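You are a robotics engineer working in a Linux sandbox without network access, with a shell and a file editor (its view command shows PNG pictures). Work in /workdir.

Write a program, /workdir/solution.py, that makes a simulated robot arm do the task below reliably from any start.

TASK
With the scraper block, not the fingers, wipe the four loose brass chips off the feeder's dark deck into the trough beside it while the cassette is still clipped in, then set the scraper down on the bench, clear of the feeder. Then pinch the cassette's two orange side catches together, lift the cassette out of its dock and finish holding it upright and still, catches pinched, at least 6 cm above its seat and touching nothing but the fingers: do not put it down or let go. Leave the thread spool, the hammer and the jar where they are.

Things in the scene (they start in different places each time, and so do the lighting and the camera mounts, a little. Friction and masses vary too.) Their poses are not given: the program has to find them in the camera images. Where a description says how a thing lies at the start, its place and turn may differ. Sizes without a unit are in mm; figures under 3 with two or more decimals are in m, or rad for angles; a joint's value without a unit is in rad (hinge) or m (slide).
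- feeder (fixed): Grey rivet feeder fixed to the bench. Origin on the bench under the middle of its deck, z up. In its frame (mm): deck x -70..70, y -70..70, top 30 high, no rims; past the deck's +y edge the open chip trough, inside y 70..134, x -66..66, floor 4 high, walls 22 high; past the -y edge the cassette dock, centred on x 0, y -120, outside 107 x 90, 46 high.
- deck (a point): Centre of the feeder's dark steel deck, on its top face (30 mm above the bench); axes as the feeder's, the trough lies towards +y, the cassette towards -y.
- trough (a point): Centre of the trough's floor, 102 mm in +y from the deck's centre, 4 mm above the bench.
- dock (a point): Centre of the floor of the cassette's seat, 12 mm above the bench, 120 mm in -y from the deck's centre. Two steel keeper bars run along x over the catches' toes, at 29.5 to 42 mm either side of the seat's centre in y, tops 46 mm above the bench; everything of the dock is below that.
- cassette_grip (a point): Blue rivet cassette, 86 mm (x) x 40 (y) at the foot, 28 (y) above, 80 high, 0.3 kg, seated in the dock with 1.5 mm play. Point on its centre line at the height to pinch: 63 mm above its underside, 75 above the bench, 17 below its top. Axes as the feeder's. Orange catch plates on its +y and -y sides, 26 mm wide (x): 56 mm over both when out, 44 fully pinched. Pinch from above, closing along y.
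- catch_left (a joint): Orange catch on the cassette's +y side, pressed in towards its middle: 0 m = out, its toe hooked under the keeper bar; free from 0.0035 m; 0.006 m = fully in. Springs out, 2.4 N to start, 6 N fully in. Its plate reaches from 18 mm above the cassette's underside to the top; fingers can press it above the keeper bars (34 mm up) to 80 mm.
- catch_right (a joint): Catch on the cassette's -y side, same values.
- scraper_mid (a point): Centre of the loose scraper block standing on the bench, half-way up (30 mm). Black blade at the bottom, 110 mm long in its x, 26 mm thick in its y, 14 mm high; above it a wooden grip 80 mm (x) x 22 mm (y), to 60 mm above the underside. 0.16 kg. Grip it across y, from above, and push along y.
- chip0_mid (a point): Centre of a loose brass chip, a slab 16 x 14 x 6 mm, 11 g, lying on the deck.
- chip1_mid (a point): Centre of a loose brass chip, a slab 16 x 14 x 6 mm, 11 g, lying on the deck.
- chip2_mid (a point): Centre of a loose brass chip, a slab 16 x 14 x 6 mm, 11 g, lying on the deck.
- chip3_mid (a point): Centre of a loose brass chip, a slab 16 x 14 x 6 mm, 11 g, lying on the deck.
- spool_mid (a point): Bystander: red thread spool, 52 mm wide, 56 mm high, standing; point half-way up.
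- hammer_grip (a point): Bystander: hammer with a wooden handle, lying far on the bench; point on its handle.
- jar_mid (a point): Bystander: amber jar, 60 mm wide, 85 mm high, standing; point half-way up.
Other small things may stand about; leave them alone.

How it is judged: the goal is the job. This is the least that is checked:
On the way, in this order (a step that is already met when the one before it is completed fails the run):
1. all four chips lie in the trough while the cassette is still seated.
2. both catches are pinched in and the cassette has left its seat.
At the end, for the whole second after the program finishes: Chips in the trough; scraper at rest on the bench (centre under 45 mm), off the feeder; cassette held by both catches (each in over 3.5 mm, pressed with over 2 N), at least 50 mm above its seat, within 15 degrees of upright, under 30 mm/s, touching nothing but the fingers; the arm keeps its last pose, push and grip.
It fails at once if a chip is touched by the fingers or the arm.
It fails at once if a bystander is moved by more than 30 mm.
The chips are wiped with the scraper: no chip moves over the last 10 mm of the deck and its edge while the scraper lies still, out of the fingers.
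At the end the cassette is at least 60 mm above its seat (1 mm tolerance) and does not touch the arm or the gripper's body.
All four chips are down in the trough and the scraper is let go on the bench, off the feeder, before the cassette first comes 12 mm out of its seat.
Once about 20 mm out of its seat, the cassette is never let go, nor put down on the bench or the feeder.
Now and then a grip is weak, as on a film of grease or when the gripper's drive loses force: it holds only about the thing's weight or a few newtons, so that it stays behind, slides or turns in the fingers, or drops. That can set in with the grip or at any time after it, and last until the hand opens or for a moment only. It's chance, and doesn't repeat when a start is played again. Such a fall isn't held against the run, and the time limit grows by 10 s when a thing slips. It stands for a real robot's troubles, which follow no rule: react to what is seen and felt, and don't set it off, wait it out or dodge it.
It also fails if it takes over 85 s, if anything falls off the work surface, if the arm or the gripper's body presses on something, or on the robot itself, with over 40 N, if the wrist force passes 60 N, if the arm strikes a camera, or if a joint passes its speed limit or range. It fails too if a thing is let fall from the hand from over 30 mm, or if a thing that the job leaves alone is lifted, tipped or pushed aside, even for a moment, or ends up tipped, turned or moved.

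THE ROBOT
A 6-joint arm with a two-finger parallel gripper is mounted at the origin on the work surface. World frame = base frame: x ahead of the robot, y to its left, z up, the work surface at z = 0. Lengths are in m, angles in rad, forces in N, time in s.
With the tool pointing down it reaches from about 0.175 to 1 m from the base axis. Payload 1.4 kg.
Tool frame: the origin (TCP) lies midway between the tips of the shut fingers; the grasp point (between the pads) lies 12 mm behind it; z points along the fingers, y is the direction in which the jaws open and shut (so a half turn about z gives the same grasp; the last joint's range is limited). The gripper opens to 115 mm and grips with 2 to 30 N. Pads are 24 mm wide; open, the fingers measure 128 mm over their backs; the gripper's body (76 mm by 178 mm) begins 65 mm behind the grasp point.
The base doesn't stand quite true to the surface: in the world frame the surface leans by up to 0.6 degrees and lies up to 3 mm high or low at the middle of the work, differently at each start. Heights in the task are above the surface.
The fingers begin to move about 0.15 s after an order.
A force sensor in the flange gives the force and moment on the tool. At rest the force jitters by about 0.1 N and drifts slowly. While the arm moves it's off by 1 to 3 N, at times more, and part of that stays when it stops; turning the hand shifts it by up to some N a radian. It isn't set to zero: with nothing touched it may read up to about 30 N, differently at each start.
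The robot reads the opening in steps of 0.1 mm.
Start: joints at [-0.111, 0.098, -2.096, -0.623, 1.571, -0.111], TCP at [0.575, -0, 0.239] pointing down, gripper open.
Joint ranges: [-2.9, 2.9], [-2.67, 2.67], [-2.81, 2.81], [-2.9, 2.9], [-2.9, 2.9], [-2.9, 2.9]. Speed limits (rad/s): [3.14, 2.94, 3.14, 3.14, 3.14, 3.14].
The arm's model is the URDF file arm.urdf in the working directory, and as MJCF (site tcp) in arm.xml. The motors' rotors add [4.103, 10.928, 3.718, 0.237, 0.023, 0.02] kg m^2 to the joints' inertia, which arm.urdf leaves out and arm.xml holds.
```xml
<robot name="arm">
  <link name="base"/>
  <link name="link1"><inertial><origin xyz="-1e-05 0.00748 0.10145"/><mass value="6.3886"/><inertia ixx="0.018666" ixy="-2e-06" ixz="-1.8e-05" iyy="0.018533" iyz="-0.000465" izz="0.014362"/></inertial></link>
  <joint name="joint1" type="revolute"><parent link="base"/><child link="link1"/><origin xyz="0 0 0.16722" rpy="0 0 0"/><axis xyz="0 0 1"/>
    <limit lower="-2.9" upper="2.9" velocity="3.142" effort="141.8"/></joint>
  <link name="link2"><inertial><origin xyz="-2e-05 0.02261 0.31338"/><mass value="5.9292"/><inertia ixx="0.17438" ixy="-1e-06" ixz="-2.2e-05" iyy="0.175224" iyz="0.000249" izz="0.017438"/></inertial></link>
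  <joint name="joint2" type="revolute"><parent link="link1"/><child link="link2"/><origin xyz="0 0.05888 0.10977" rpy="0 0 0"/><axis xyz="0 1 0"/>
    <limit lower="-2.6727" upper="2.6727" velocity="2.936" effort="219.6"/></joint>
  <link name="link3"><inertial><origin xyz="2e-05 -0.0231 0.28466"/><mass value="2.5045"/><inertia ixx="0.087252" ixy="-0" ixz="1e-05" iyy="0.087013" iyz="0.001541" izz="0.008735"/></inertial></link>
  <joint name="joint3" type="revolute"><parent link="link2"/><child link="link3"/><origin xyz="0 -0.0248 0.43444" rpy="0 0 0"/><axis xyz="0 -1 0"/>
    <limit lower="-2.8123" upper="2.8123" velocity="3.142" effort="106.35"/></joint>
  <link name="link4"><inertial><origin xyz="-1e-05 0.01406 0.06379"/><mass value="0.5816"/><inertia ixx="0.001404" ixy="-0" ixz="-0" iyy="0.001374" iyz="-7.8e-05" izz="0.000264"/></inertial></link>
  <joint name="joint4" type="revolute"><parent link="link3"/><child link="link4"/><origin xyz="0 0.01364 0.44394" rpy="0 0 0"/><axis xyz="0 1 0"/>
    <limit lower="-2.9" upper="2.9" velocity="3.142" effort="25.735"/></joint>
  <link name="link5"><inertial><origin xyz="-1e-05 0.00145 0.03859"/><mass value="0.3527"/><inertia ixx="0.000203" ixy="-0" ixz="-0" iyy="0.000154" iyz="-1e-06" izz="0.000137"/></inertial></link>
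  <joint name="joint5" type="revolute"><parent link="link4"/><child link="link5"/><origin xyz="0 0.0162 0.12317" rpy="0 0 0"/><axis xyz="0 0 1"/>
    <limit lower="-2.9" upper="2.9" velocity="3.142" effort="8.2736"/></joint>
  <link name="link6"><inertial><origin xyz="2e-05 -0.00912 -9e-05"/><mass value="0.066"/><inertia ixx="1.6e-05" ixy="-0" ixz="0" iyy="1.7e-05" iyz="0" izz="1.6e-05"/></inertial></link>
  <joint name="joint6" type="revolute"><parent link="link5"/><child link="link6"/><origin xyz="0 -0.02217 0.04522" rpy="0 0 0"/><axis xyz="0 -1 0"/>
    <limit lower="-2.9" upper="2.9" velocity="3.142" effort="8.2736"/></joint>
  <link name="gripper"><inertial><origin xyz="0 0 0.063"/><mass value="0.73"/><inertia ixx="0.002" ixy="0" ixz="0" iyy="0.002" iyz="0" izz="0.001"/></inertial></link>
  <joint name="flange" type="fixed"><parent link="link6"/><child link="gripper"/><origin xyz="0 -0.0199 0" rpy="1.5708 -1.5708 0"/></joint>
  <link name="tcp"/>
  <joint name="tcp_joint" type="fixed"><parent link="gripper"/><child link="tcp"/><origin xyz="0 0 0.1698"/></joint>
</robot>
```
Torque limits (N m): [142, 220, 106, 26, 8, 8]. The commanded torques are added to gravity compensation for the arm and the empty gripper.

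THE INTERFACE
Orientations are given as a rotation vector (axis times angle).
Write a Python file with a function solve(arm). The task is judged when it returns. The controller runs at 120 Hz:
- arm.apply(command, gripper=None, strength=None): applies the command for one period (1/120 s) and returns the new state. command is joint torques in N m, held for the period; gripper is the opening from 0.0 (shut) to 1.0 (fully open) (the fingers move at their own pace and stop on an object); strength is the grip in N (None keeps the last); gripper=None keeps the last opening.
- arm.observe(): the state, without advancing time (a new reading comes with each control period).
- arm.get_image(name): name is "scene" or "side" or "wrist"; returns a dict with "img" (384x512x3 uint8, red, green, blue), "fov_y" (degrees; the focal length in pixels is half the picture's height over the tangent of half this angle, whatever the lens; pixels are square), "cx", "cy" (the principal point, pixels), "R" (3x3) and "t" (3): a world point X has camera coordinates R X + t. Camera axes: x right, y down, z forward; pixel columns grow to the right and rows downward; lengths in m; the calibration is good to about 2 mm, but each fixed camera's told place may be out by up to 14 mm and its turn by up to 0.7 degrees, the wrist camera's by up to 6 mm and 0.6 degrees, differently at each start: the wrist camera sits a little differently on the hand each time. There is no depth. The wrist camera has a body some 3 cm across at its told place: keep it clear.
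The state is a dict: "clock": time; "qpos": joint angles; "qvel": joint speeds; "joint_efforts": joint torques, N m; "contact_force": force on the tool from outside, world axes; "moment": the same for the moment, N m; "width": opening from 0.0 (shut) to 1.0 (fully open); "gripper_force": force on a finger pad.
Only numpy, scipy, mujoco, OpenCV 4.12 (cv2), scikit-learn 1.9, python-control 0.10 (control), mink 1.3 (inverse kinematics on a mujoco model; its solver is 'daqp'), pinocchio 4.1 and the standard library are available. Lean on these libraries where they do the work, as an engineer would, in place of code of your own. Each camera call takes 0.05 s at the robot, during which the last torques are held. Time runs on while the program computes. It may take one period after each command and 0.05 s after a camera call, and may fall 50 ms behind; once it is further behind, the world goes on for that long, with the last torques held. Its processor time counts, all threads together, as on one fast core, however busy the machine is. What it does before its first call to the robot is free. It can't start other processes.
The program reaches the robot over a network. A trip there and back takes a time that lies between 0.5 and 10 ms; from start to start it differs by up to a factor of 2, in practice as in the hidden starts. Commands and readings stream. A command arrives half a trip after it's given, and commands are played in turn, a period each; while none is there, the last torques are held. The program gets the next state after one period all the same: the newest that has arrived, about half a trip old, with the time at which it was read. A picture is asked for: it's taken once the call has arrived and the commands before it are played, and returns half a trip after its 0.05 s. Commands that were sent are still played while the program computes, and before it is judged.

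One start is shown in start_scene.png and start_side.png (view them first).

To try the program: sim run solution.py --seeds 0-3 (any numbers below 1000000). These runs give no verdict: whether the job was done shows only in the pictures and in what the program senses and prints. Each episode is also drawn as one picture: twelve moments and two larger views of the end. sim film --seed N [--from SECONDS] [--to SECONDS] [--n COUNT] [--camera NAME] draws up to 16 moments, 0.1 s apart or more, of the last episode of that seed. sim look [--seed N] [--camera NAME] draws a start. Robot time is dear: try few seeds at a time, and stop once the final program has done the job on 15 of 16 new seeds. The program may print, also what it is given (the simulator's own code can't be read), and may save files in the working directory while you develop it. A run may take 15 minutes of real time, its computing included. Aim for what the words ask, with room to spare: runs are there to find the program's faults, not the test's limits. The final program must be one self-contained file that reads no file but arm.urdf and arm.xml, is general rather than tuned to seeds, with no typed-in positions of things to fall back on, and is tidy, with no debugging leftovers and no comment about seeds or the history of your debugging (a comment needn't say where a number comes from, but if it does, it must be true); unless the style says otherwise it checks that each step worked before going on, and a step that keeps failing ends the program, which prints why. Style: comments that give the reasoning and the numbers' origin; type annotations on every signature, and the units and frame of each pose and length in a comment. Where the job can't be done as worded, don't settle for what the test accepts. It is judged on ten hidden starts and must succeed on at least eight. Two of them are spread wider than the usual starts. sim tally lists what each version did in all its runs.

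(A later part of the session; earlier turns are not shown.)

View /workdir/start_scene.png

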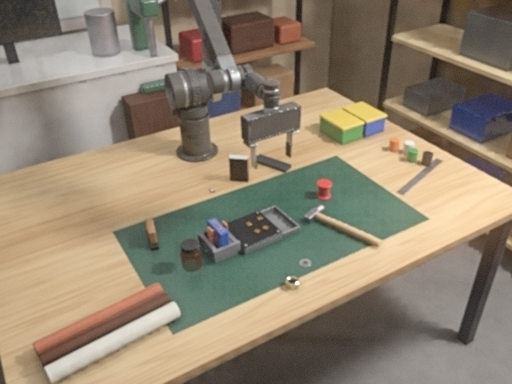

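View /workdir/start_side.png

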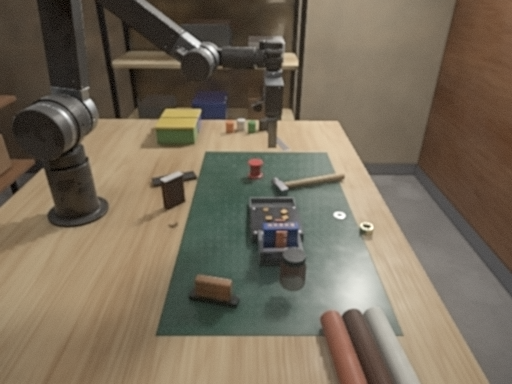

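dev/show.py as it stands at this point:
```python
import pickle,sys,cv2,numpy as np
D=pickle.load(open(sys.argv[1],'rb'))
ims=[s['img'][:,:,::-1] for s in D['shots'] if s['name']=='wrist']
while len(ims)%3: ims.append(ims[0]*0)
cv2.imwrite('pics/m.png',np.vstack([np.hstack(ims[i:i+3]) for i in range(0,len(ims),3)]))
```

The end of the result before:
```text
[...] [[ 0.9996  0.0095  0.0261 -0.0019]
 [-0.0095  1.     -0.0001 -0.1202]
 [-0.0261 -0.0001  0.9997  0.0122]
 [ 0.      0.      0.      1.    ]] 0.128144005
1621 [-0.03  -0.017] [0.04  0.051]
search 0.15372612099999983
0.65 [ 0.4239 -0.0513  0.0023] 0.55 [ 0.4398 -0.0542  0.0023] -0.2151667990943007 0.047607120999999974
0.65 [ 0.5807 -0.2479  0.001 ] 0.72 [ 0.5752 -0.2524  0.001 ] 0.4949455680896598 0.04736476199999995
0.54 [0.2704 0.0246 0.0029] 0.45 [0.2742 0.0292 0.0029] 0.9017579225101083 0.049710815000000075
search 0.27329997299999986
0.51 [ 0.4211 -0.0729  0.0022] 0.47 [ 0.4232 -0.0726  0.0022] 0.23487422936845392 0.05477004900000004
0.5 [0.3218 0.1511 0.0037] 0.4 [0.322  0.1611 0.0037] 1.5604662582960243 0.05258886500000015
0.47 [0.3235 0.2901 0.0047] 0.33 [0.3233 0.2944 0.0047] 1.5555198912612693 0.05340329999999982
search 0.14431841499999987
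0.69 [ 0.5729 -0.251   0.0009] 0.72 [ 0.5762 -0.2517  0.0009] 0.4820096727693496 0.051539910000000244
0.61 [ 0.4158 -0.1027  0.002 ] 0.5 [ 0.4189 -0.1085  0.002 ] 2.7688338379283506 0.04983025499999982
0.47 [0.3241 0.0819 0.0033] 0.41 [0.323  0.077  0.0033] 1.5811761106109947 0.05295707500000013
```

```bash
cd /workdir; cat > dev/c_job.py <<'E'
# ======================================================================================
# The job
# ======================================================================================
class Job:
    """The steps of the task, each checked by sight or touch before the next begins."""

    # Tool height for travel (m): a held scraper then clears the 92 mm cassette, the
    # tallest thing in the work area, by about 25 mm.
    TRAVEL_HEIGHT = 0.150
    # Fingertips 30 mm above the blade's underside: deep in the hand, yet far above the chips.
    SCRAPER_GRASP = pose((0, 0, 0.030)) @ DOWN      # tool pose, scraper frame
    # Fingertips 46 mm above the cassette's underside, which is 12 mm above the keeper bars.
    CASSETTE_GRASP = pose((0, 0, 0.046)) @ DOWN     # tool pose, cassette frame
    SCRAPER_SCORE = 0.6
    LIFT = 0.075            # m above the seat; 60 mm are asked for
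    ATTEMPTS = 4

    def __init__(self, robot: Robot) -> None:
        self.robot = robot
        self.mount_fix = np.eye(4)      # true camera pose in the frame of the told one
        self.feeder = np.eye(4)         # its z = 0 plane is the bench
        self.camera_in_tool = np.eye(4)

    def run(self) -> None:
        """Do the whole job."""
        views = self.survey()
        self.measure_feeder(views)
        self.clear_deck(self.find_scraper(views))
        self.take_cassette()

    def say(self, text: str) -> None:
        """Report progress with the robot's time."""
        print(f"{self.robot.state['clock']:5.1f} s  {text}")

    # ---- Looking ---------------------------------------------------------------------
    def look(self) -> View:
        """A wrist picture from where the arm is."""
        view = self.robot.look(self.mount_fix)
        self.camera_in_tool = relative(view.tool, view.camera)
        return view

    def look_at(self, point: Array, distance: float, yaw: float, tilt: float = 0.0) -> View:
        """Picture world `point` from `distance` (m), the hand headed `yaw` and tipped forward by `tilt` (rad)."""
        tool = pose(rotvec=(0, 0, yaw)) @ DOWN @ pose(rotvec=(0, tilt, 0))
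        # Aim a little above the picture's middle, since the fingers fill its lower corners.
        aim = transform(tool @ self.camera_in_tool, (0, -0.13 * distance, distance))
        tool[:3, 3] = point - aim
        self.robot.move(tool)
        return self.look()

    def survey(self) -> list[View]:
        """Three overlapping pictures from 0.63 m up, which cover the arm's reach ahead of it."""
        views = []
        for y in (0.24, 0.0, -0.24):
            self.robot.move(pose((0.58, y, 0.48)) @ DOWN, speed=0.8)
            views.append(self.look())
        return views

    def measure_feeder(self, views: list[View]) -> None:
        """Find the feeder in the survey, then fix its pose and the camera's mount from close by."""
        score, rough = max((spot_feeder(view) for view in views), key=lambda found: found[0])
        if score < 0.5:
            raise Abort("the feeder is not to be seen")
        # Turning the hand shows the mount's sideways error, tipping it the error in depth.
        middle, yaw = transform(rough, (0, -0.035, 0.045)), heading(facing(rough, 0))
        close = [self.look_at(middle, 0.38, yaw + turn, tilt)
                 for turn, tilt in ((-0.7, 0.5), (0.0, 0.0), (0.7, 0.5))]
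        self.feeder, self.mount_fix = calibrate(views + close, rough)
        for view in views + close:
            view.camera = view.told @ self.mount_fix
        self.chips = self.chips_on_deck(close[1])
        self.say(f"feeder at {self.feeder[:3, 3].round(4)}, yaw {heading(self.feeder):.3f}; chips {len(self.chips)} {self.chips.min(0)} {self.chips.max(0)}")

    def chips_on_deck(self, view: View) -> Array:
        """Points (N, 2) of the deck that chips cover (m, feeder frame), one per mm^2."""
        return brass(view, self.feeder, (-DECK_HALF + 0.003, DECK_HALF), DECK_TOP + CHIP_HEIGHT)

    def find_scraper(self, views: list[View]) -> Pose:
        """Pick the scraper out of survey pictures and confirm it from close by."""
        candidates = []
        for view in views:
            for _, guess in search_scraper(view, self.feeder):
                candidates.append(refine_scraper([view], guess, (0.006, 0.006, 0, 0, 0, 0.15)))
                self.robot.hold(0.02)
        candidates.sort(key=lambda found: -found[0])
        self.say(f"candidates {[(round(s, 2), p[:2, 3].round(3)) for s, p in candidates]}")
        for _, guess in candidates[:3]:
            scraper = self.inspect_scraper(guess)
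            if scraper is not None:
                return scraper
        raise Abort("the scraper is not to be seen")

    def inspect_scraper(self, guess: Pose) -> Pose | None:
        """The pose of a scraper standing near `guess`, from above it; None if there is none."""
        guess = self.for_grasp(guess)
        view = self.look_at(transform(guess, (0, 0, 0.04)), 0.30, heading(guess))
        score, scraper = refine_scraper([view], guess, (0.005, 0.005, 0, 0, 0, 0.08))
        self.say(f"scraper at {scraper[:3, 3].round(4)}, yaw {heading(scraper):.3f}, match {score:.2f}")
        return scraper if score > self.SCRAPER_SCORE else None

    @staticmethod
    def for_grasp(thing: Pose) -> Pose:
        """Of a symmetric thing's two poses, the one that heads away from the base and so spares joint 6."""
        return facing(thing, np.arctan2(thing[1, 3], thing[0, 3]))

    # ---- Gripping --------------------------------------------------------------------
    def grasp(self, tool: Pose, opening: float, width: float) -> None:
        """Come down onto `tool` with the fingers at `opening` and close on something `width` wide (m)."""
        robot = self.robot
        robot.opening = opening
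        robot.move(tool @ pose((0, 0, -0.06)))
        robot.set_fingers(opening)
        zero = robot.force
        if robot.move(tool, 0.12, lambda: np.linalg.norm(robot.force - zero) > 8):
            raise Slip("a finger landed on it")
        robot.set_fingers(0.0)
        self.say(f"gripped {robot.width:.4f} {robot.state['gripper_force']:.1f}")
        if abs(robot.width - width) > 0.003:
            raise Slip(f"the fingers stopped at {1000 * robot.width:.1f} mm, not {1000 * width:.0f} mm")

    def scraper_in_hand(self, expected: Pose) -> Pose:
        view = self.look()
        score, scraper = refine_scraper([view], view.tool @ expected, (0.002,) * 3 + (0.03,) * 3)
        d = relative(view.tool @ expected, scraper)
        self.say(f"in hand {score:.2f} {(1000*d[:3, 3]).round(1)} {Rotation.from_matrix(d[:3,:3]).as_rotvec().round(3)} {self.robot.width:.4f} {self.robot.state['gripper_force']:.1f}")
        return relative(view.tool, scraper)

    # ---- Wiping ----------------------------------------------------------------------
    def clear_deck(self, scraper: Pose) -> None:
        robot = self.robot
        held = np.linalg.inv(self.SCRAPER_GRASP)
        self.grasp(scraper @ self.SCRAPER_GRASP, 0.05, 0.022)
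        self.scraper_in_hand(held)
        robot.move(pose((0, 0, 0.01)) @ robot.target, 0.1)
        self.scraper_in_hand(held)
        robot.move(raised(robot.target, self.TRAVEL_HEIGHT), 0.3)
        x = np.clip((self.chips[:, 0].min() + self.chips[:, 0].max()) / 2, -0.01, 0.01)
        y = max(-0.056, self.chips[:, 1].min() - 0.025)
        start = facing(self.feeder @ pose((x, y, DECK_TOP)), 0) @ self.SCRAPER_GRASP
        robot.move(raised(start, self.TRAVEL_HEIGHT))
        self.scraper_in_hand(held)
        robot.move(pose((0, 0, 0.006)) @ start, 0.2)
        touched = robot.touch_down(0.012)
        self.say(f"touched {touched} {relative(start, robot.tool)[:3, 3]}")
        start[2, 3] = robot.tool[2, 3] + 0.0015
        robot.move(start)
        along = self.feeder[:3, 1]
        robot.move(pose(along * (0.068 - y)) @ start, 0.13)
        robot.move(pose(along * (0.02 - y)) @ start, 0.2)
        self.scraper_in_hand(held)
        robot.move(raised(robot.target, self.TRAVEL_HEIGHT), 0.3)
        park = scraper @ self.SCRAPER_GRASP
        robot.move(raised(park, self.TRAVEL_HEIGHT))
        self.scraper_in_hand(held)
        robot.move(pose((0, 0, 0.006)) @ park, 0.25)
        touched = robot.touch_down(0.012)
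        self.say(f"touched {touched} {relative(park, robot.tool)[:3, 3]}")
        robot.set_fingers(0.05)
        robot.opening = 0.05
        robot.move(raised(robot.target, self.TRAVEL_HEIGHT), 0.3)
        robot.opening = FULL_OPENING
        self.inspect_scraper(scraper)
        view = self.look_at(transform(self.feeder, (0, 0.085, 0.02)), 0.33, heading(facing(self.feeder, 0)))
        self.say(f"deck {len(self.chips_on_deck(view))} trough {len(brass(view, self.feeder, (DECK_HALF, TROUGH_END_Y), 0.01))}")

    # ---- Cassette --------------------------------------------------------------------
    def take_cassette(self) -> None:
        robot = self.robot
        seat = facing(self.feeder @ SEAT, 0)
        view = self.look_at(transform(seat, RIVETS[2]), 0.24, heading(seat))
        cassette = fit_cassette([view], seat, (0.003, 0.003, 0, 0, 0, 0.04))
        self.say(f"cassette {relative(seat, cassette)[:3, 3]}")
        self.grasp(cassette @ self.CASSETTE_GRASP, 0.08, PINCHED_WIDTH)
        held = np.linalg.inv(self.CASSETTE_GRASP)
        for h in (0, 0.01, self.LIFT):
            robot.move(pose(self.feeder[:3, 2] * h) @ cassette @ self.CASSETTE_GRASP, 0.1)
            view = self.look()
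            c = fit_cassette([view], view.tool @ held, (0.004, 0.002, 0.015, 0, 0.2, 0.03))
            self.say(f"held {None if c is None else relative(view.tool @ held, c)[:3].round(4)} {robot.width:.4f} {robot.state['gripper_force']:.1f}")
        robot.hold(0.3)


def solve(arm: Any) -> None:
    """Entry point: do the job, or print why it could not be done."""
    cv2.setNumThreads(1)
    robot = Robot()
    robot.connect(arm)
    try:
        Job(robot).run()
    except (Abort, Slip) as reason:
        print(f"stopped: {reason}")
        robot.hold(0.3)
E
cat > dev/rec.py <<'E'


_solve = solve
def solve(arm):
    import pickle, os, time, traceback
    log=[];shots=[]
    class A:
        def observe(s): s.st=arm.observe(); return s.st
        def apply(s,c,gripper=None,strength=None):
            if 'FAULT' in globals(): gripper,strength=FAULT(s.st,gripper,strength)
            s.st=st=arm.apply(c,gripper=gripper,strength=strength)
            log.append(np.r_[st['clock'],st['qpos'],st['qvel'],st['contact_force'],st['moment'],st['width'],st['gripper_force'],gripper,c]); return st
        def get_image(s,n):
            im=arm.get_image(n); d=dict(im); d.update(name=n,q=np.array(s.st['qpos']),width=s.st['width'],clock=s.st['clock']); shots.append(d); return im
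    try: _solve(A())
    except Exception: print(traceback.format_exc())
    name=f"dev/data/r_{int(time.time())%100000}_{os.getpid()}.pkl"; print(name)
    pickle.dump(dict(log=np.array(log),shots=shots),open(name,'wb'))
E
cat > dev/build.sh <<'E'
cat dev/a_base.py dev/b_vision.py dev/c_job.py > solution.py; cat solution.py dev/rec.py > dev/recorded.py
E
sh dev/build.sh; sim run dev/recorded.py --seeds 4,6
```

```text
seed 4: ran (9.13 s, 0.09 s of it while the program computed)
  peaks (forces smoothed over 0.04 s; joint_speed as a share of its limit): {'wrist_N': 1.6, 'joint_speed': 0.53}
  printed:
    stopped: the tool cannot reach [0.371 0.047 0.242]
    dev/data/r_15945_2902.pkl
seed 6: ran (32.76 s, 0.62 s of it while the program computed)
  peaks (forces smoothed over 0.04 s; joint_speed as a share of its limit): {'wrist_N': 7.05, 'joint_speed': 0.61}
  printed:
    feeder: 44 marks agree; camera mount corrected by [-2.9 -0.4  4.2] mm
      7.7 s  feeder at [ 0.5024 -0.1077  0.0025], yaw -0.075; chips 1361 [-0.037 -0.015] [0.035 0.045]
      8.4 s  candidates [(0.67, array([0.413, 0.36 ])), (0.64, array([0.408, 0.354])), (0.58, array([0.759, 0.174])), (0.58, array([ 0.494, -0.258])), (0.54, array([0.737, 0.171])), (0.54, array([0.698, 0.154])), (0.51, array([0.691, 0.163])), (0.49, array([ 0.705, -0.441])), (0.48, array([ 0.744, -0.466]))]
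     10.3 s  scraper at [0.4138 0.3601 0.003 ], yaw 0.776, match 0.74
     12.6 s  gripped 0.0218 30.0
     12.8 s  in hand 0.65 [-1.6  0.2 -1.4] [-0.001 -0.038 -0.002] 0.0218 30.0
     13.2 s  in hand 0.65 [-2.3 -2.2 -3.8] [-0.016 -0.015  0.042] 0.0218 30.0
     15.6 s  in hand 0.65 [ 0.2 -1.7 -3.6] [-0.034 -0.084 -0.004] 0.0218 30.0
     16.8 s  touched True [ 0.00030384  0.00018862 -0.0038128 ]
     19.2 s  in hand 0.58 [ 1.   0.4 -6.4] [-0.02  -0.113 -0.022] 0.0218 30.0
     21.3 s  in hand 0.61 [-0.6 -1.9 -4.1] [-0.028  0.016  0.033] 0.0218 30.0
     22.5 s  touched True [ 4.00649487e-04 -3.95189209e-06 -4.89331792e-03]
     24.3 s  scraper at [0.4143 0.3611 0.003 ], yaw 0.787, match 0.76
     25.7 s  deck 0 trough 925
     26.6 s  cassette [ 2.96265962e-04 -2.56815943e-04  3.93511619e-10]
     28.9 s  gripped 0.0417 30.0
     29.3 s  held [[ 9.999e-01 -5.100e-03 -1.570e-02  2.700e-03]
     [ 5.100e-03  1.000e+00 -0.000e+00  4.000e-04]
     [ 1.570e-02 -0.000e+00  9.999e-01  2.100e-03]] 0.0418 30.0
     29.8 s  held [[ 9.999e-01 -5.500e-03 -1.490e-02  2.300e-03]
     [ 5.500e-03  1.000e+00 -0.000e+00  6.000e-04]
     [ 1.490e-02 -0.000e+00  9.999e-01  1.700e-03]] 0.0417 30.0
     31.1 s  held [[ 9.999e-01 -5.600e-03 -1.520e-02  2.500e-03]
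     [ 5.600e-03  1.000e+00 -0.000e+00  4.000e-04]
     [ 1.520e-02 -0.000e+00  9.999e-01  1.900e-03]] 0.0417 30.0
    dev/data/r_15977_2901.pkl
seed 4 drawn, picture: /workdir/pics/film_3_4.png
seed 6 drawn, picture: /workdir/pics/film_3_6.png
2 run
```

View /workdir/pics/film_3_6.png

```bash
cd /workdir; cat > dev/show.py <<'E'
import pickle,sys,cv2,numpy as np
D=pickle.load(open(sys.argv[1],'rb'))
S=[s for s in D['shots'] if s['name']=='wrist']
idx=range(len(S)) if len(sys.argv)<3 else eval(sys.argv[2])
ims=[cv2.putText(S[i]['img'][:,:,::-1].copy(),'%d %.1f'%(i,S[i].get('clock',0)),(5,20),0,.6,(255,255,255),2) for i in idx]
while len(ims)%4: ims.append(ims[0]*0)
cv2.imwrite('pics/m.png',np.vstack([np.hstack(ims[i:i+4]) for i in range(0,len(ims),4)]))
E
python dev/show.py dev/data/r_15977_2901.pkl
```

View /workdir/pics/m.png

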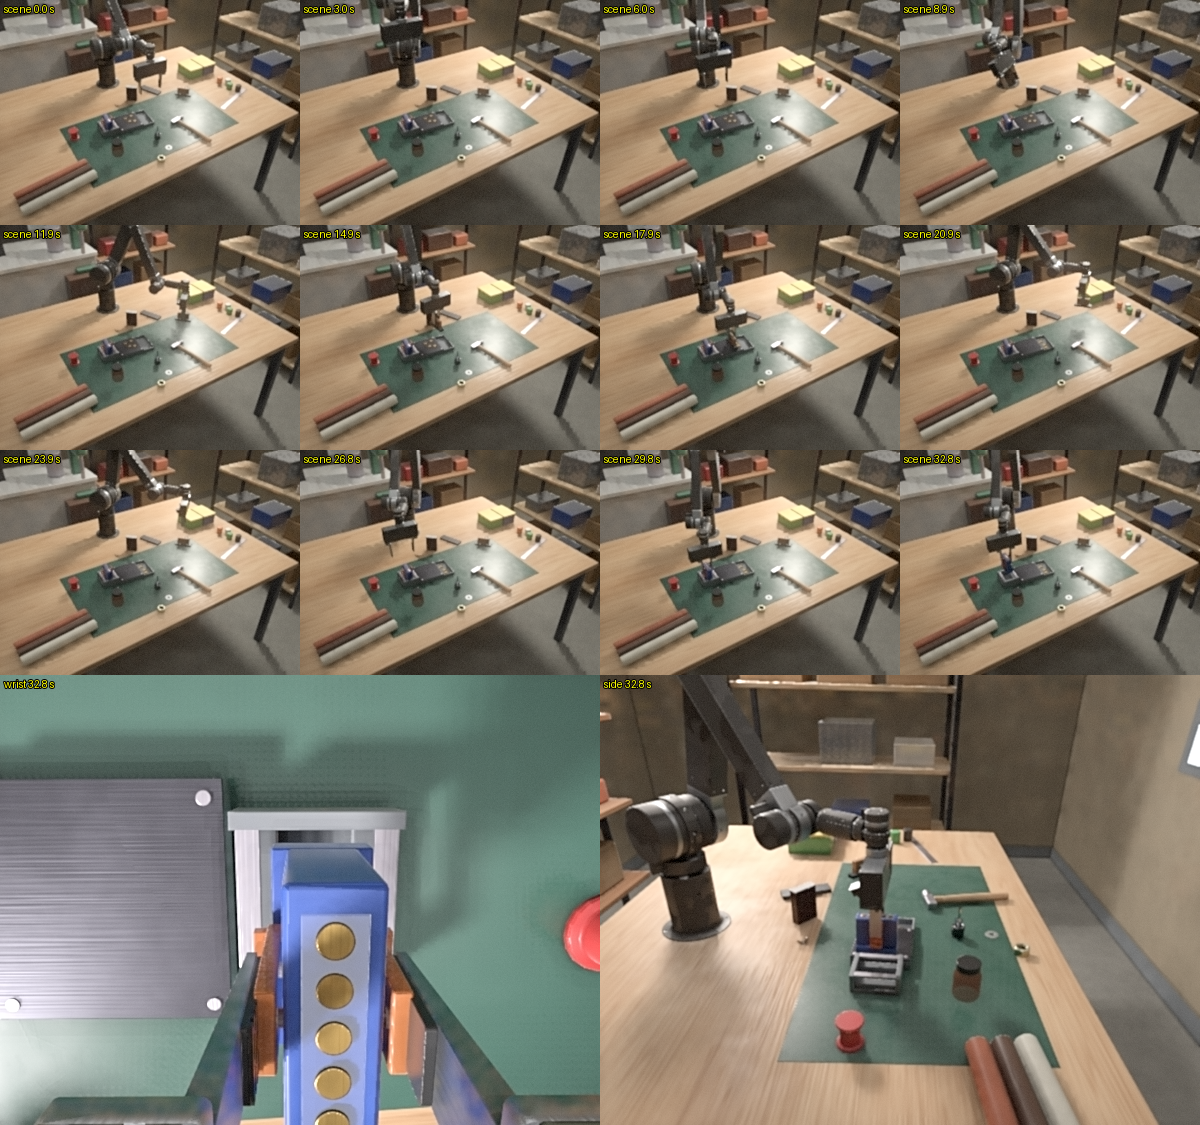

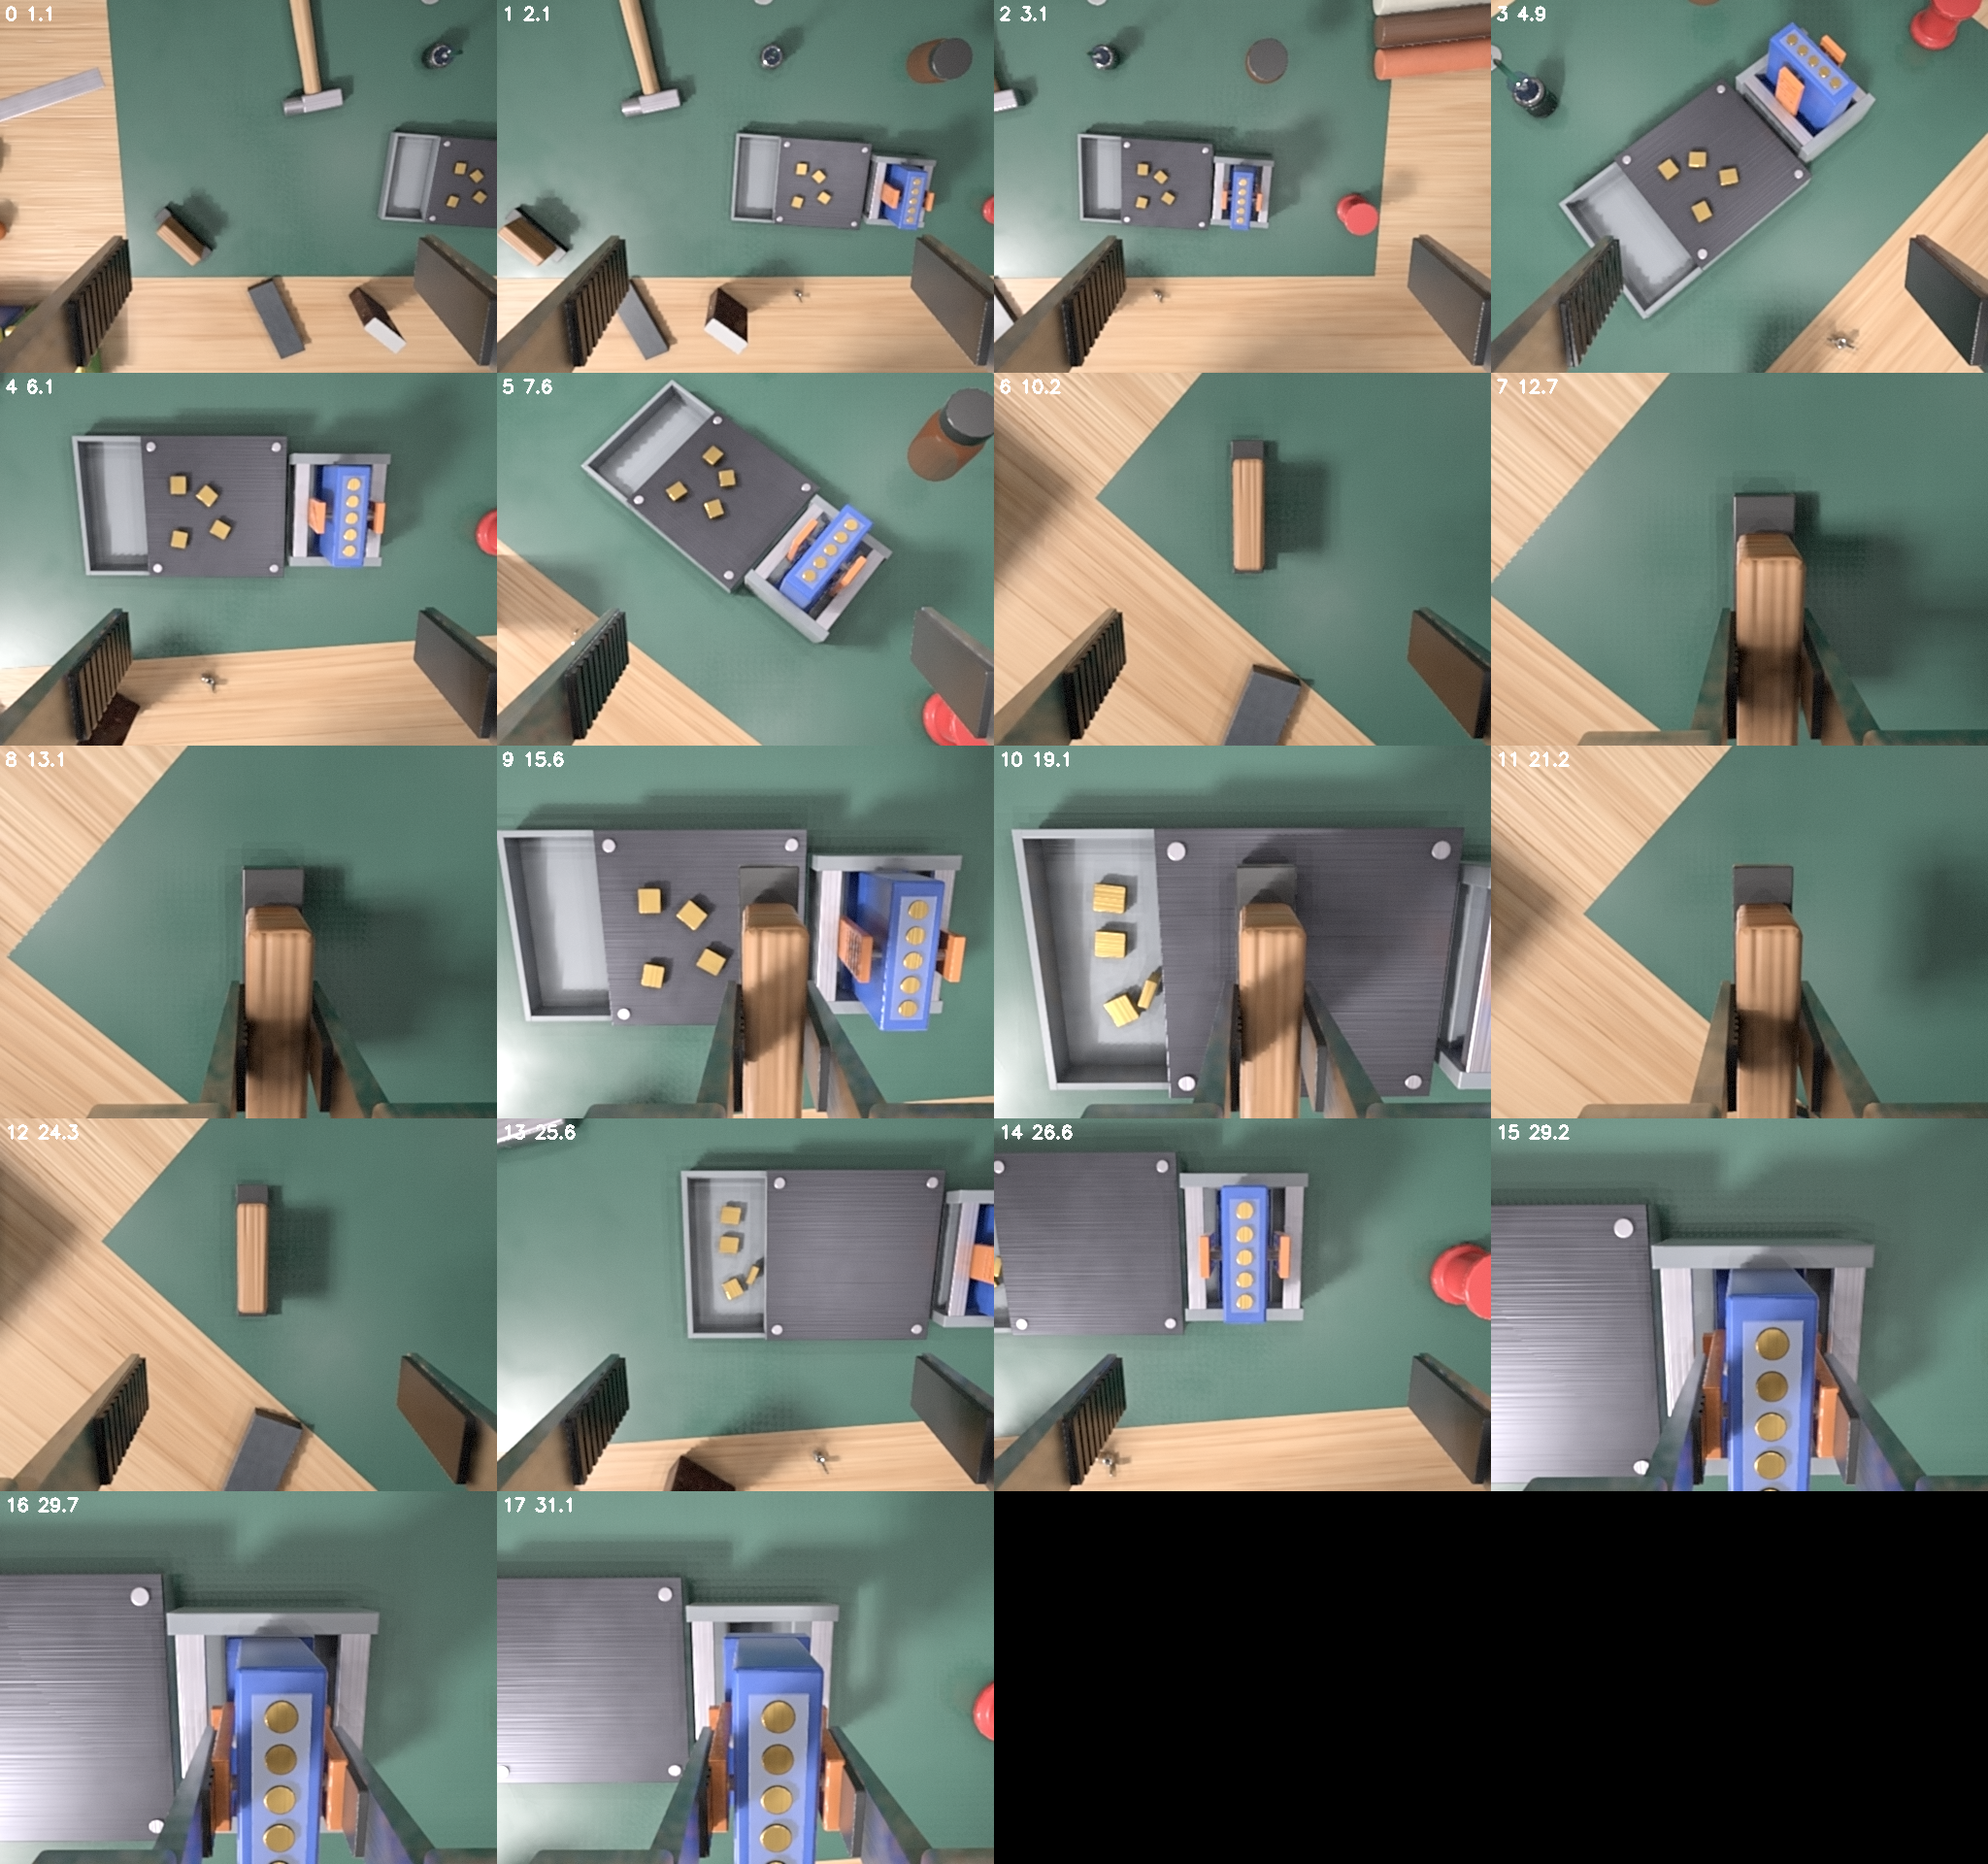

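```bash
cd /workdir; cat > dev/load.py <<'E'
import pickle,glob,time,sys
exec(open('dev/a_base.py').read()+open('dev/b_vision.py').read())
np.set_printoptions(precision=4,suppress=True,linewidth=200)
cv2.setNumThreads(1)
rb=Robot()
def load(f):
    D=pickle.load(open(f,'rb'))
    return D['log'],[View(s,rb.forward(s['q']),s['width']*.115,np.eye(4)) for s in D['shots'] if s['name']=='wrist']
E
cat > dev/o1.py <<'E'
exec(open('dev/load.py').read())
L,V=load('dev/data/r_15977_2901.pkl')
import matplotlib;matplotlib.use('Agg');import matplotlib.pyplot as plt
Z=np.array([rb.forward(r[1:7])[:3,3] for r in L]);fig,a=plt.subplots(3,2,figsize=(16,10))
a[0,0].plot(L[:,0],L[:,13:16]-L[0,13:16]);a[0,1].plot(L[:,0],L[:,19]*115,L[:,0],L[:,20])
for k,(t0,t1) in enumerate([(16.1,19),(21.8,23.2)]):
    m=(L[:,0]>t0)&(L[:,0]<t1);a[1,k].plot(L[m,0],Z[m,2]*1e3,'.');a[2,k].plot(L[m,0],L[m,13:16]-L[m,13:16][0]);a[1,k].grid();a[2,k].grid()
plt.tight_layout();plt.savefig('pics/m.png')
F,fix=calibrate(V[:6],spot_feeder(V[2])[1]);print(F,fix)
for v in V:v.camera=v.told@fix
for i,v in enumerate(V):
    o=[]
    for pts,fn in((transform(F,SCREWS),screw_spots),(transform(F@SEAT,RIVETS),rivet_spots)):
        s=fn(v,pts[2])[0]
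        for u in v.project(pts):
            d=s-u;k=np.linalg.norm(d,axis=1).argmin() if len(d) else None
            o.append(str(d[k].round(1)) if k is not None and np.linalg.norm(d[k])<8 else '-')
    print(i,*o)
E
python dev/o1.py
```

View /workdir/pics/m.png

```text
feeder: 44 marks agree; camera mount corrected by [-2.9 -0.4  4.2] mm
[[ 0.9971  0.0754  0.0065  0.5024]
 [-0.0754  0.9972  0.0003 -0.1077]
 [-0.0065 -0.0008  1.      0.0025]
 [ 0.      0.      0.      1.    ]] [[ 1.     -0.0061  0.0021 -0.0029]
 [ 0.0061  1.     -0.0047 -0.0004]
 [-0.0021  0.0047  1.      0.0042]
 [ 0.      0.      0.      1.    ]]
0 [-0.1  0.1] - - - - - - - -
1 [0. 0.] [-0.1  0. ] [ 0. -0.] [ 0.3 -0.2] - [ 0.2 -0.1] [ 0.1 -0.1] [ 0.2 -0.1] [ 0.3 -0.5]
2 [0.1 0.1] - [-0.1 -0. ] [-0.3  0. ] [0.3 0.1] [ 0.2 -0.2] [ 0.2 -0.2] [ 0.3 -0.2] [ 0.3 -0.6]
3 [ 0.  -0.2] [-0.1  0. ] [ 0.1 -0.3] [ 0. -0.] [ 0.4 -0.1] [-0.2 -0.2] [-0.1 -0.3] [ 0.  -0.3] [-0.2 -0.6]
4 [0.1 0.2] [-0.1  0. ] [-0.1  0. ] [ 0.1 -0. ] [0.3 0.3] [ 0.4 -0.3] [ 0.5 -0.4] [ 0.4 -0.4] [ 0.5 -0.9]
5 [-0.1  0.3] [ 0.2 -0.2] [-0.  -0.1] [-0.1 -0.1] [0.1 0.4] [ 0.5 -0.1] [ 0.5 -0.1] [0.5 0. ] [ 0.9 -0.4]
6 - - - - - - - - -
7 - - - - - - - - -
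8 - - - - - - - - -
9 [-0.   0.1] [-0.5  0.3] - [ 0.1 -0. ] [0.3 0.4] [ 0.4 -0.3] [ 0.4 -0.4] [ 0.3 -0.4] [ 0.6 -1.4]
10 [-0.4  0.1] - [-0.4  0.1] [ 0.5 -0.3] - - - - -
11 - - - - - - - - -
12 - - - - - - - - -
13 [ 0.  -0.2] [-0.2  0.2] [-0.1  0.1] [0.1 0. ] - - - - -
14 - [-0.9 -0.1] [-0.1 -0. ] [-0.   0.3] [0.4 0.2] [ 0.5 -0.5] [ 0.4 -0.5] [ 0.4 -0.5] [ 0.5 -1.4]
15 - - - [-0.2  0.2] - [ 0.9 -1.1] [ 0.6 -1.8] [ 0.6 -1.9] [ 1.1 -3.4]
16 - - - [-0.3  0.2] - - - - -
17 - - - [-0.1  0.2] - - [ 4.9 -1.1] - -
```

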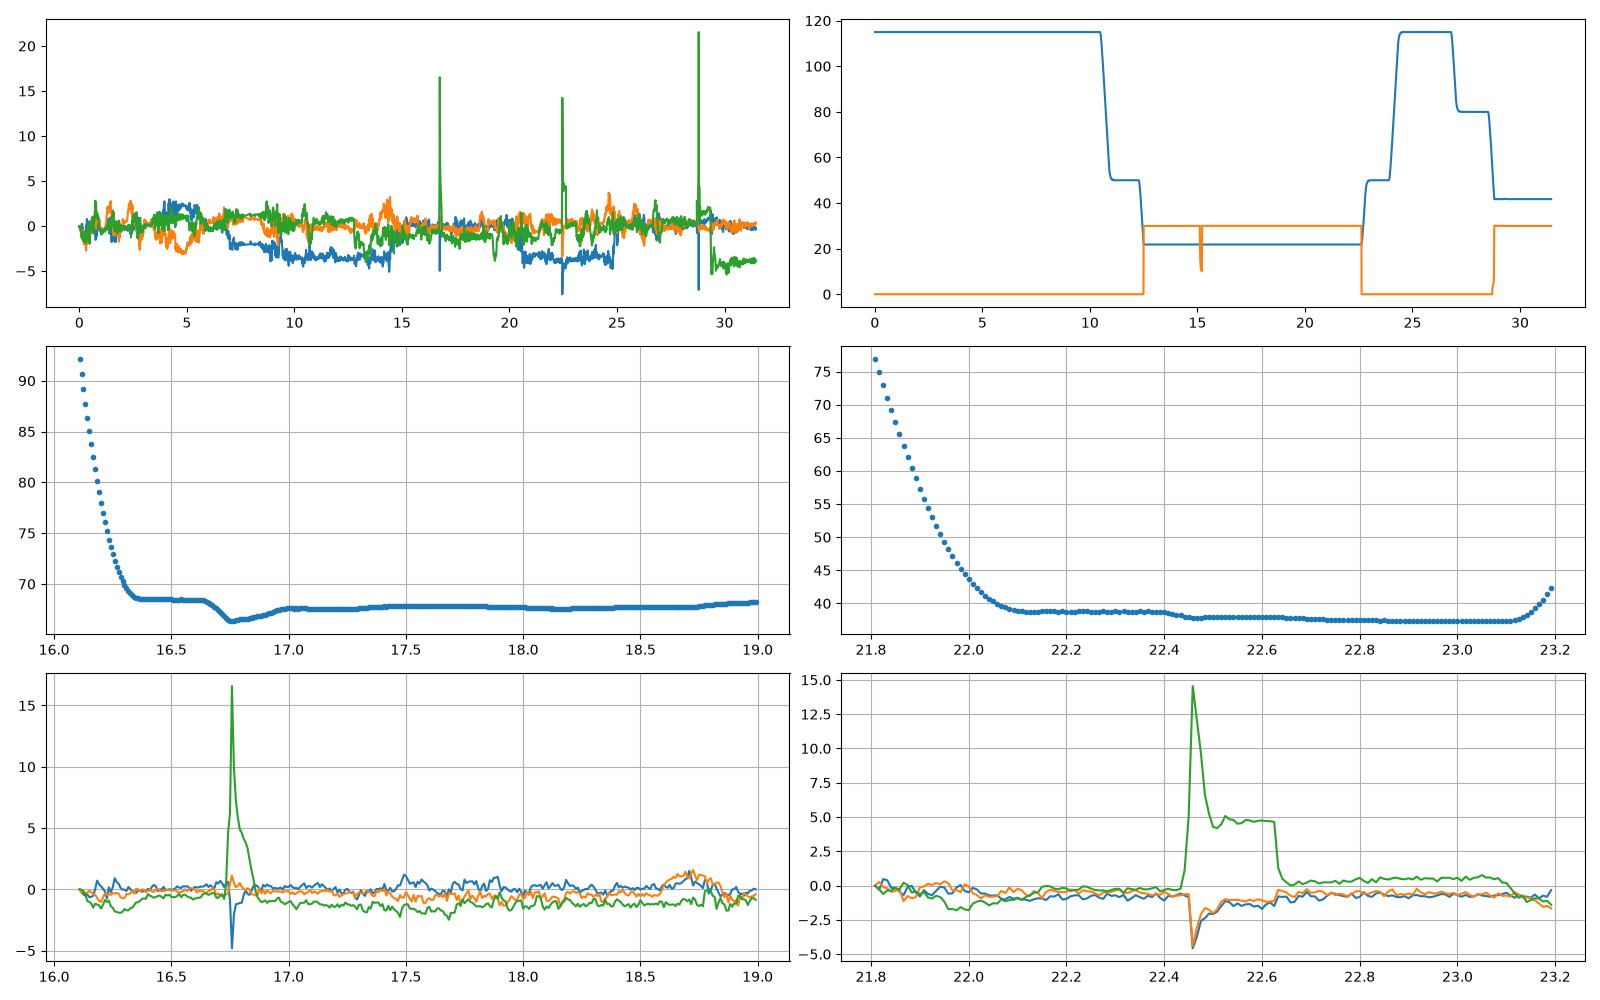

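```bash
cd /workdir; cat > dev/o2.py <<'E'
exec(open('dev/load.py').read())
L,V=load('dev/data/r_15977_2901.pkl')
for r in L[(L[:,0]>15.1)&(L[:,0]<15.3)]:print(r[0].round(3),r[13:21].round(3))
for r in L[(L[:,0]>28.6)&(L[:,0]<28.9)]:print(r[0].round(3),r[13:21].round(3))
for i in (7,8,9,10,11):print(V[i].tool[:3,3])
import matplotlib;matplotlib.use('Agg');import matplotlib.pyplot as plt
fig,a=plt.subplots(3,1,figsize=(16,10))
for i in (7,8,9,10,11):
    c=V[i].colour[100:330,270:305].mean(1);a[0].plot(c[:,0]-c[:,2],label=str(i));a[1].plot(c[:,1])
    c=V[i].colour[195:215,230:350].mean(0);a[2].plot(c[:,0]-c[:,2])
a[0].legend();plt.tight_layout();plt.savefig('pics/m.png')
E
python dev/o2.py
```

View /workdir/pics/m.png

```text
15.108 [-5.997 15.425  1.017  0.307  0.213 -0.541  0.19  29.988]
15.117 [-5.592 15.058  1.02   0.319  0.209 -0.516  0.191 22.493]
15.125 [-5.395 15.802  0.475  0.307  0.209 -0.533  0.191 17.607]
15.133 [-5.713 16.168  0.303  0.334  0.207 -0.542  0.191 14.832]
15.142 [-5.334 15.476  0.945  0.335  0.205 -0.544  0.191 13.153]
15.15 [-5.469 15.817  0.776  0.321  0.209 -0.55   0.191 12.092]
15.158 [-5.561 15.534  0.946  0.308  0.224 -0.58   0.191 11.401]
15.167 [-6.148 15.116  0.693  0.329  0.216 -0.538  0.191 10.94 ]
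15.175 [-6.022 15.283  0.403  0.344  0.222 -0.557  0.191 10.629]
15.183 [-5.933 15.135  0.853  0.334  0.217 -0.55   0.191 10.416]
15.192 [-5.383 15.268  0.468  0.315  0.223 -0.528  0.191 10.27 ]
15.2 [-4.985 15.407  0.664  0.323  0.214 -0.535  0.191 10.169]
15.208 [-5.378 14.759  0.661  0.3    0.198 -0.525  0.191 10.099]
15.217 [-5.227 15.428  0.252  0.351  0.203 -0.543  0.19  29.998]
15.225 [-5.591 15.454 -0.08   0.318  0.239 -0.541  0.19  30.   ]
15.233 [-5.713 15.149  0.549  0.342  0.225 -0.522  0.19  30.   ]
15.242 [-6.013 15.53   0.447  0.322  0.221 -0.539  0.19  29.999]
15.25 [-5.683 15.425  0.47   0.34   0.211 -0.567  0.19  29.999]
15.258 [-5.635 15.572 -0.25   0.357  0.214 -0.552  0.19  30.   ]
15.267 [-5.944 15.26  -0.248  0.336  0.201 -0.555  0.19  30.   ]
15.275 [-6.353 14.927  0.132  0.329  0.214 -0.571  0.19  30.   ]
15.283 [-5.955 15.305  0.018  0.349  0.199 -0.558  0.19  30.   ]
15.292 [-6.004 14.792  0.601  0.353  0.19  -0.539  0.19  30.   ]
28.608 [-5.872 15.866  1.891  0.399  0.223 -0.529  0.62   0.   ]
28.617 [-5.76  15.782  1.938  0.421  0.211 -0.557  0.61   0.   ]
28.625 [-5.859 15.734  2.086  0.394  0.21  -0.545  0.599  0.   ]
28.633 [-5.632 15.814  2.173  0.398  0.215 -0.526  0.589  0.   ]
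28.642 [-5.898 16.003  2.177  0.389  0.196 -0.548  0.579  0.   ]
28.65 [-5.791 15.913  1.892  0.403  0.211 -0.535  0.568  0.   ]
28.658 [-5.901 16.     1.944  0.415  0.222 -0.547  0.557  0.   ]
28.667 [-5.529 15.784  2.128  0.423  0.209 -0.541  0.546  0.   ]
28.675 [-5.72  15.705  1.962  0.404  0.219 -0.537  0.535  0.   ]
28.683 [-5.748 15.714  2.101  0.406  0.209 -0.532  0.523  0.   ]
28.692 [-5.757 15.892  2.035  0.396  0.204 -0.538  0.513  0.   ]
28.7 [-5.844 15.669  1.921  0.407  0.224 -0.542  0.501  0.   ]
28.708 [-5.949 16.02   1.888  0.428  0.206 -0.542  0.49   0.   ]
28.717 [-6.536 15.681  4.616  0.43   0.329 -0.514  0.479  2.71 ]
28.725 [-6.737 15.586  2.899  0.42   0.401 -0.511  0.467  3.102]
28.733 [-6.51  15.581  3.058  0.425  0.352 -0.508  0.456  3.494]
28.742 [-6.573 15.935  4.613  0.445  0.35  -0.525  0.445  3.884]
28.75 [-6.666 15.865  4.398  0.428  0.398 -0.517  0.434  4.265]
28.758 [-6.668 15.7    4.13   0.444  0.403 -0.509  0.422  4.65 ]
28.767 [-6.699 15.873  4.72   0.431  0.394 -0.502  0.411  5.04 ]
28.775 [-6.628 15.795  4.817  0.423  0.409 -0.505  0.399  5.427]
28.783 [-6.686 15.856  5.049  0.425  0.433 -0.513  0.388  5.813]
28.792 [-7.996 16.613  7.349  0.601  0.578 -0.518  0.376  9.154]
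28.8 [-13.048  20.132  23.355   1.292   1.607  -0.524   0.366  28.578]
28.808 [-7.097 15.976  4.963  0.517  0.498 -0.539  0.363 29.904]
28.817 [-3.898 14.86   2.361  0.29  -0.031 -0.525  0.363 30.113]
28.825 [-4.955 15.203  6.202  0.45   0.102 -0.543  0.364 29.99 ]
28.833 [-5.168 15.394  5.481  0.435  0.084 -0.535  0.364 29.944]
28.842 [-4.926 15.256  2.381  0.392  0.098 -0.523  0.363 30.047]
28.85 [-5.294 15.287  2.002  0.372  0.119 -0.525  0.363 30.015]
28.858 [-5.214 15.194  3.619  0.387  0.089 -0.529  0.363 30.001]
28.867 [-5.401 15.642  4.009  0.502  0.185 -0.547  0.364 29.994]
28.875 [-5.711 15.3    3.23   0.472  0.196 -0.529  0.363 30.013]
28.883 [-5.575 15.216  3.132  0.408  0.125 -0.528  0.363 30.011]
28.892 [-5.341 15.313  3.159  0.404  0.124 -0.528  0.363 30.006]
[0.4139 0.3602 0.0329]
[0.414  0.3603 0.0431]
[ 0.4989 -0.1474  0.1501]
[ 0.5036 -0.0877  0.0681]
[0.4141 0.3602 0.1501]
```

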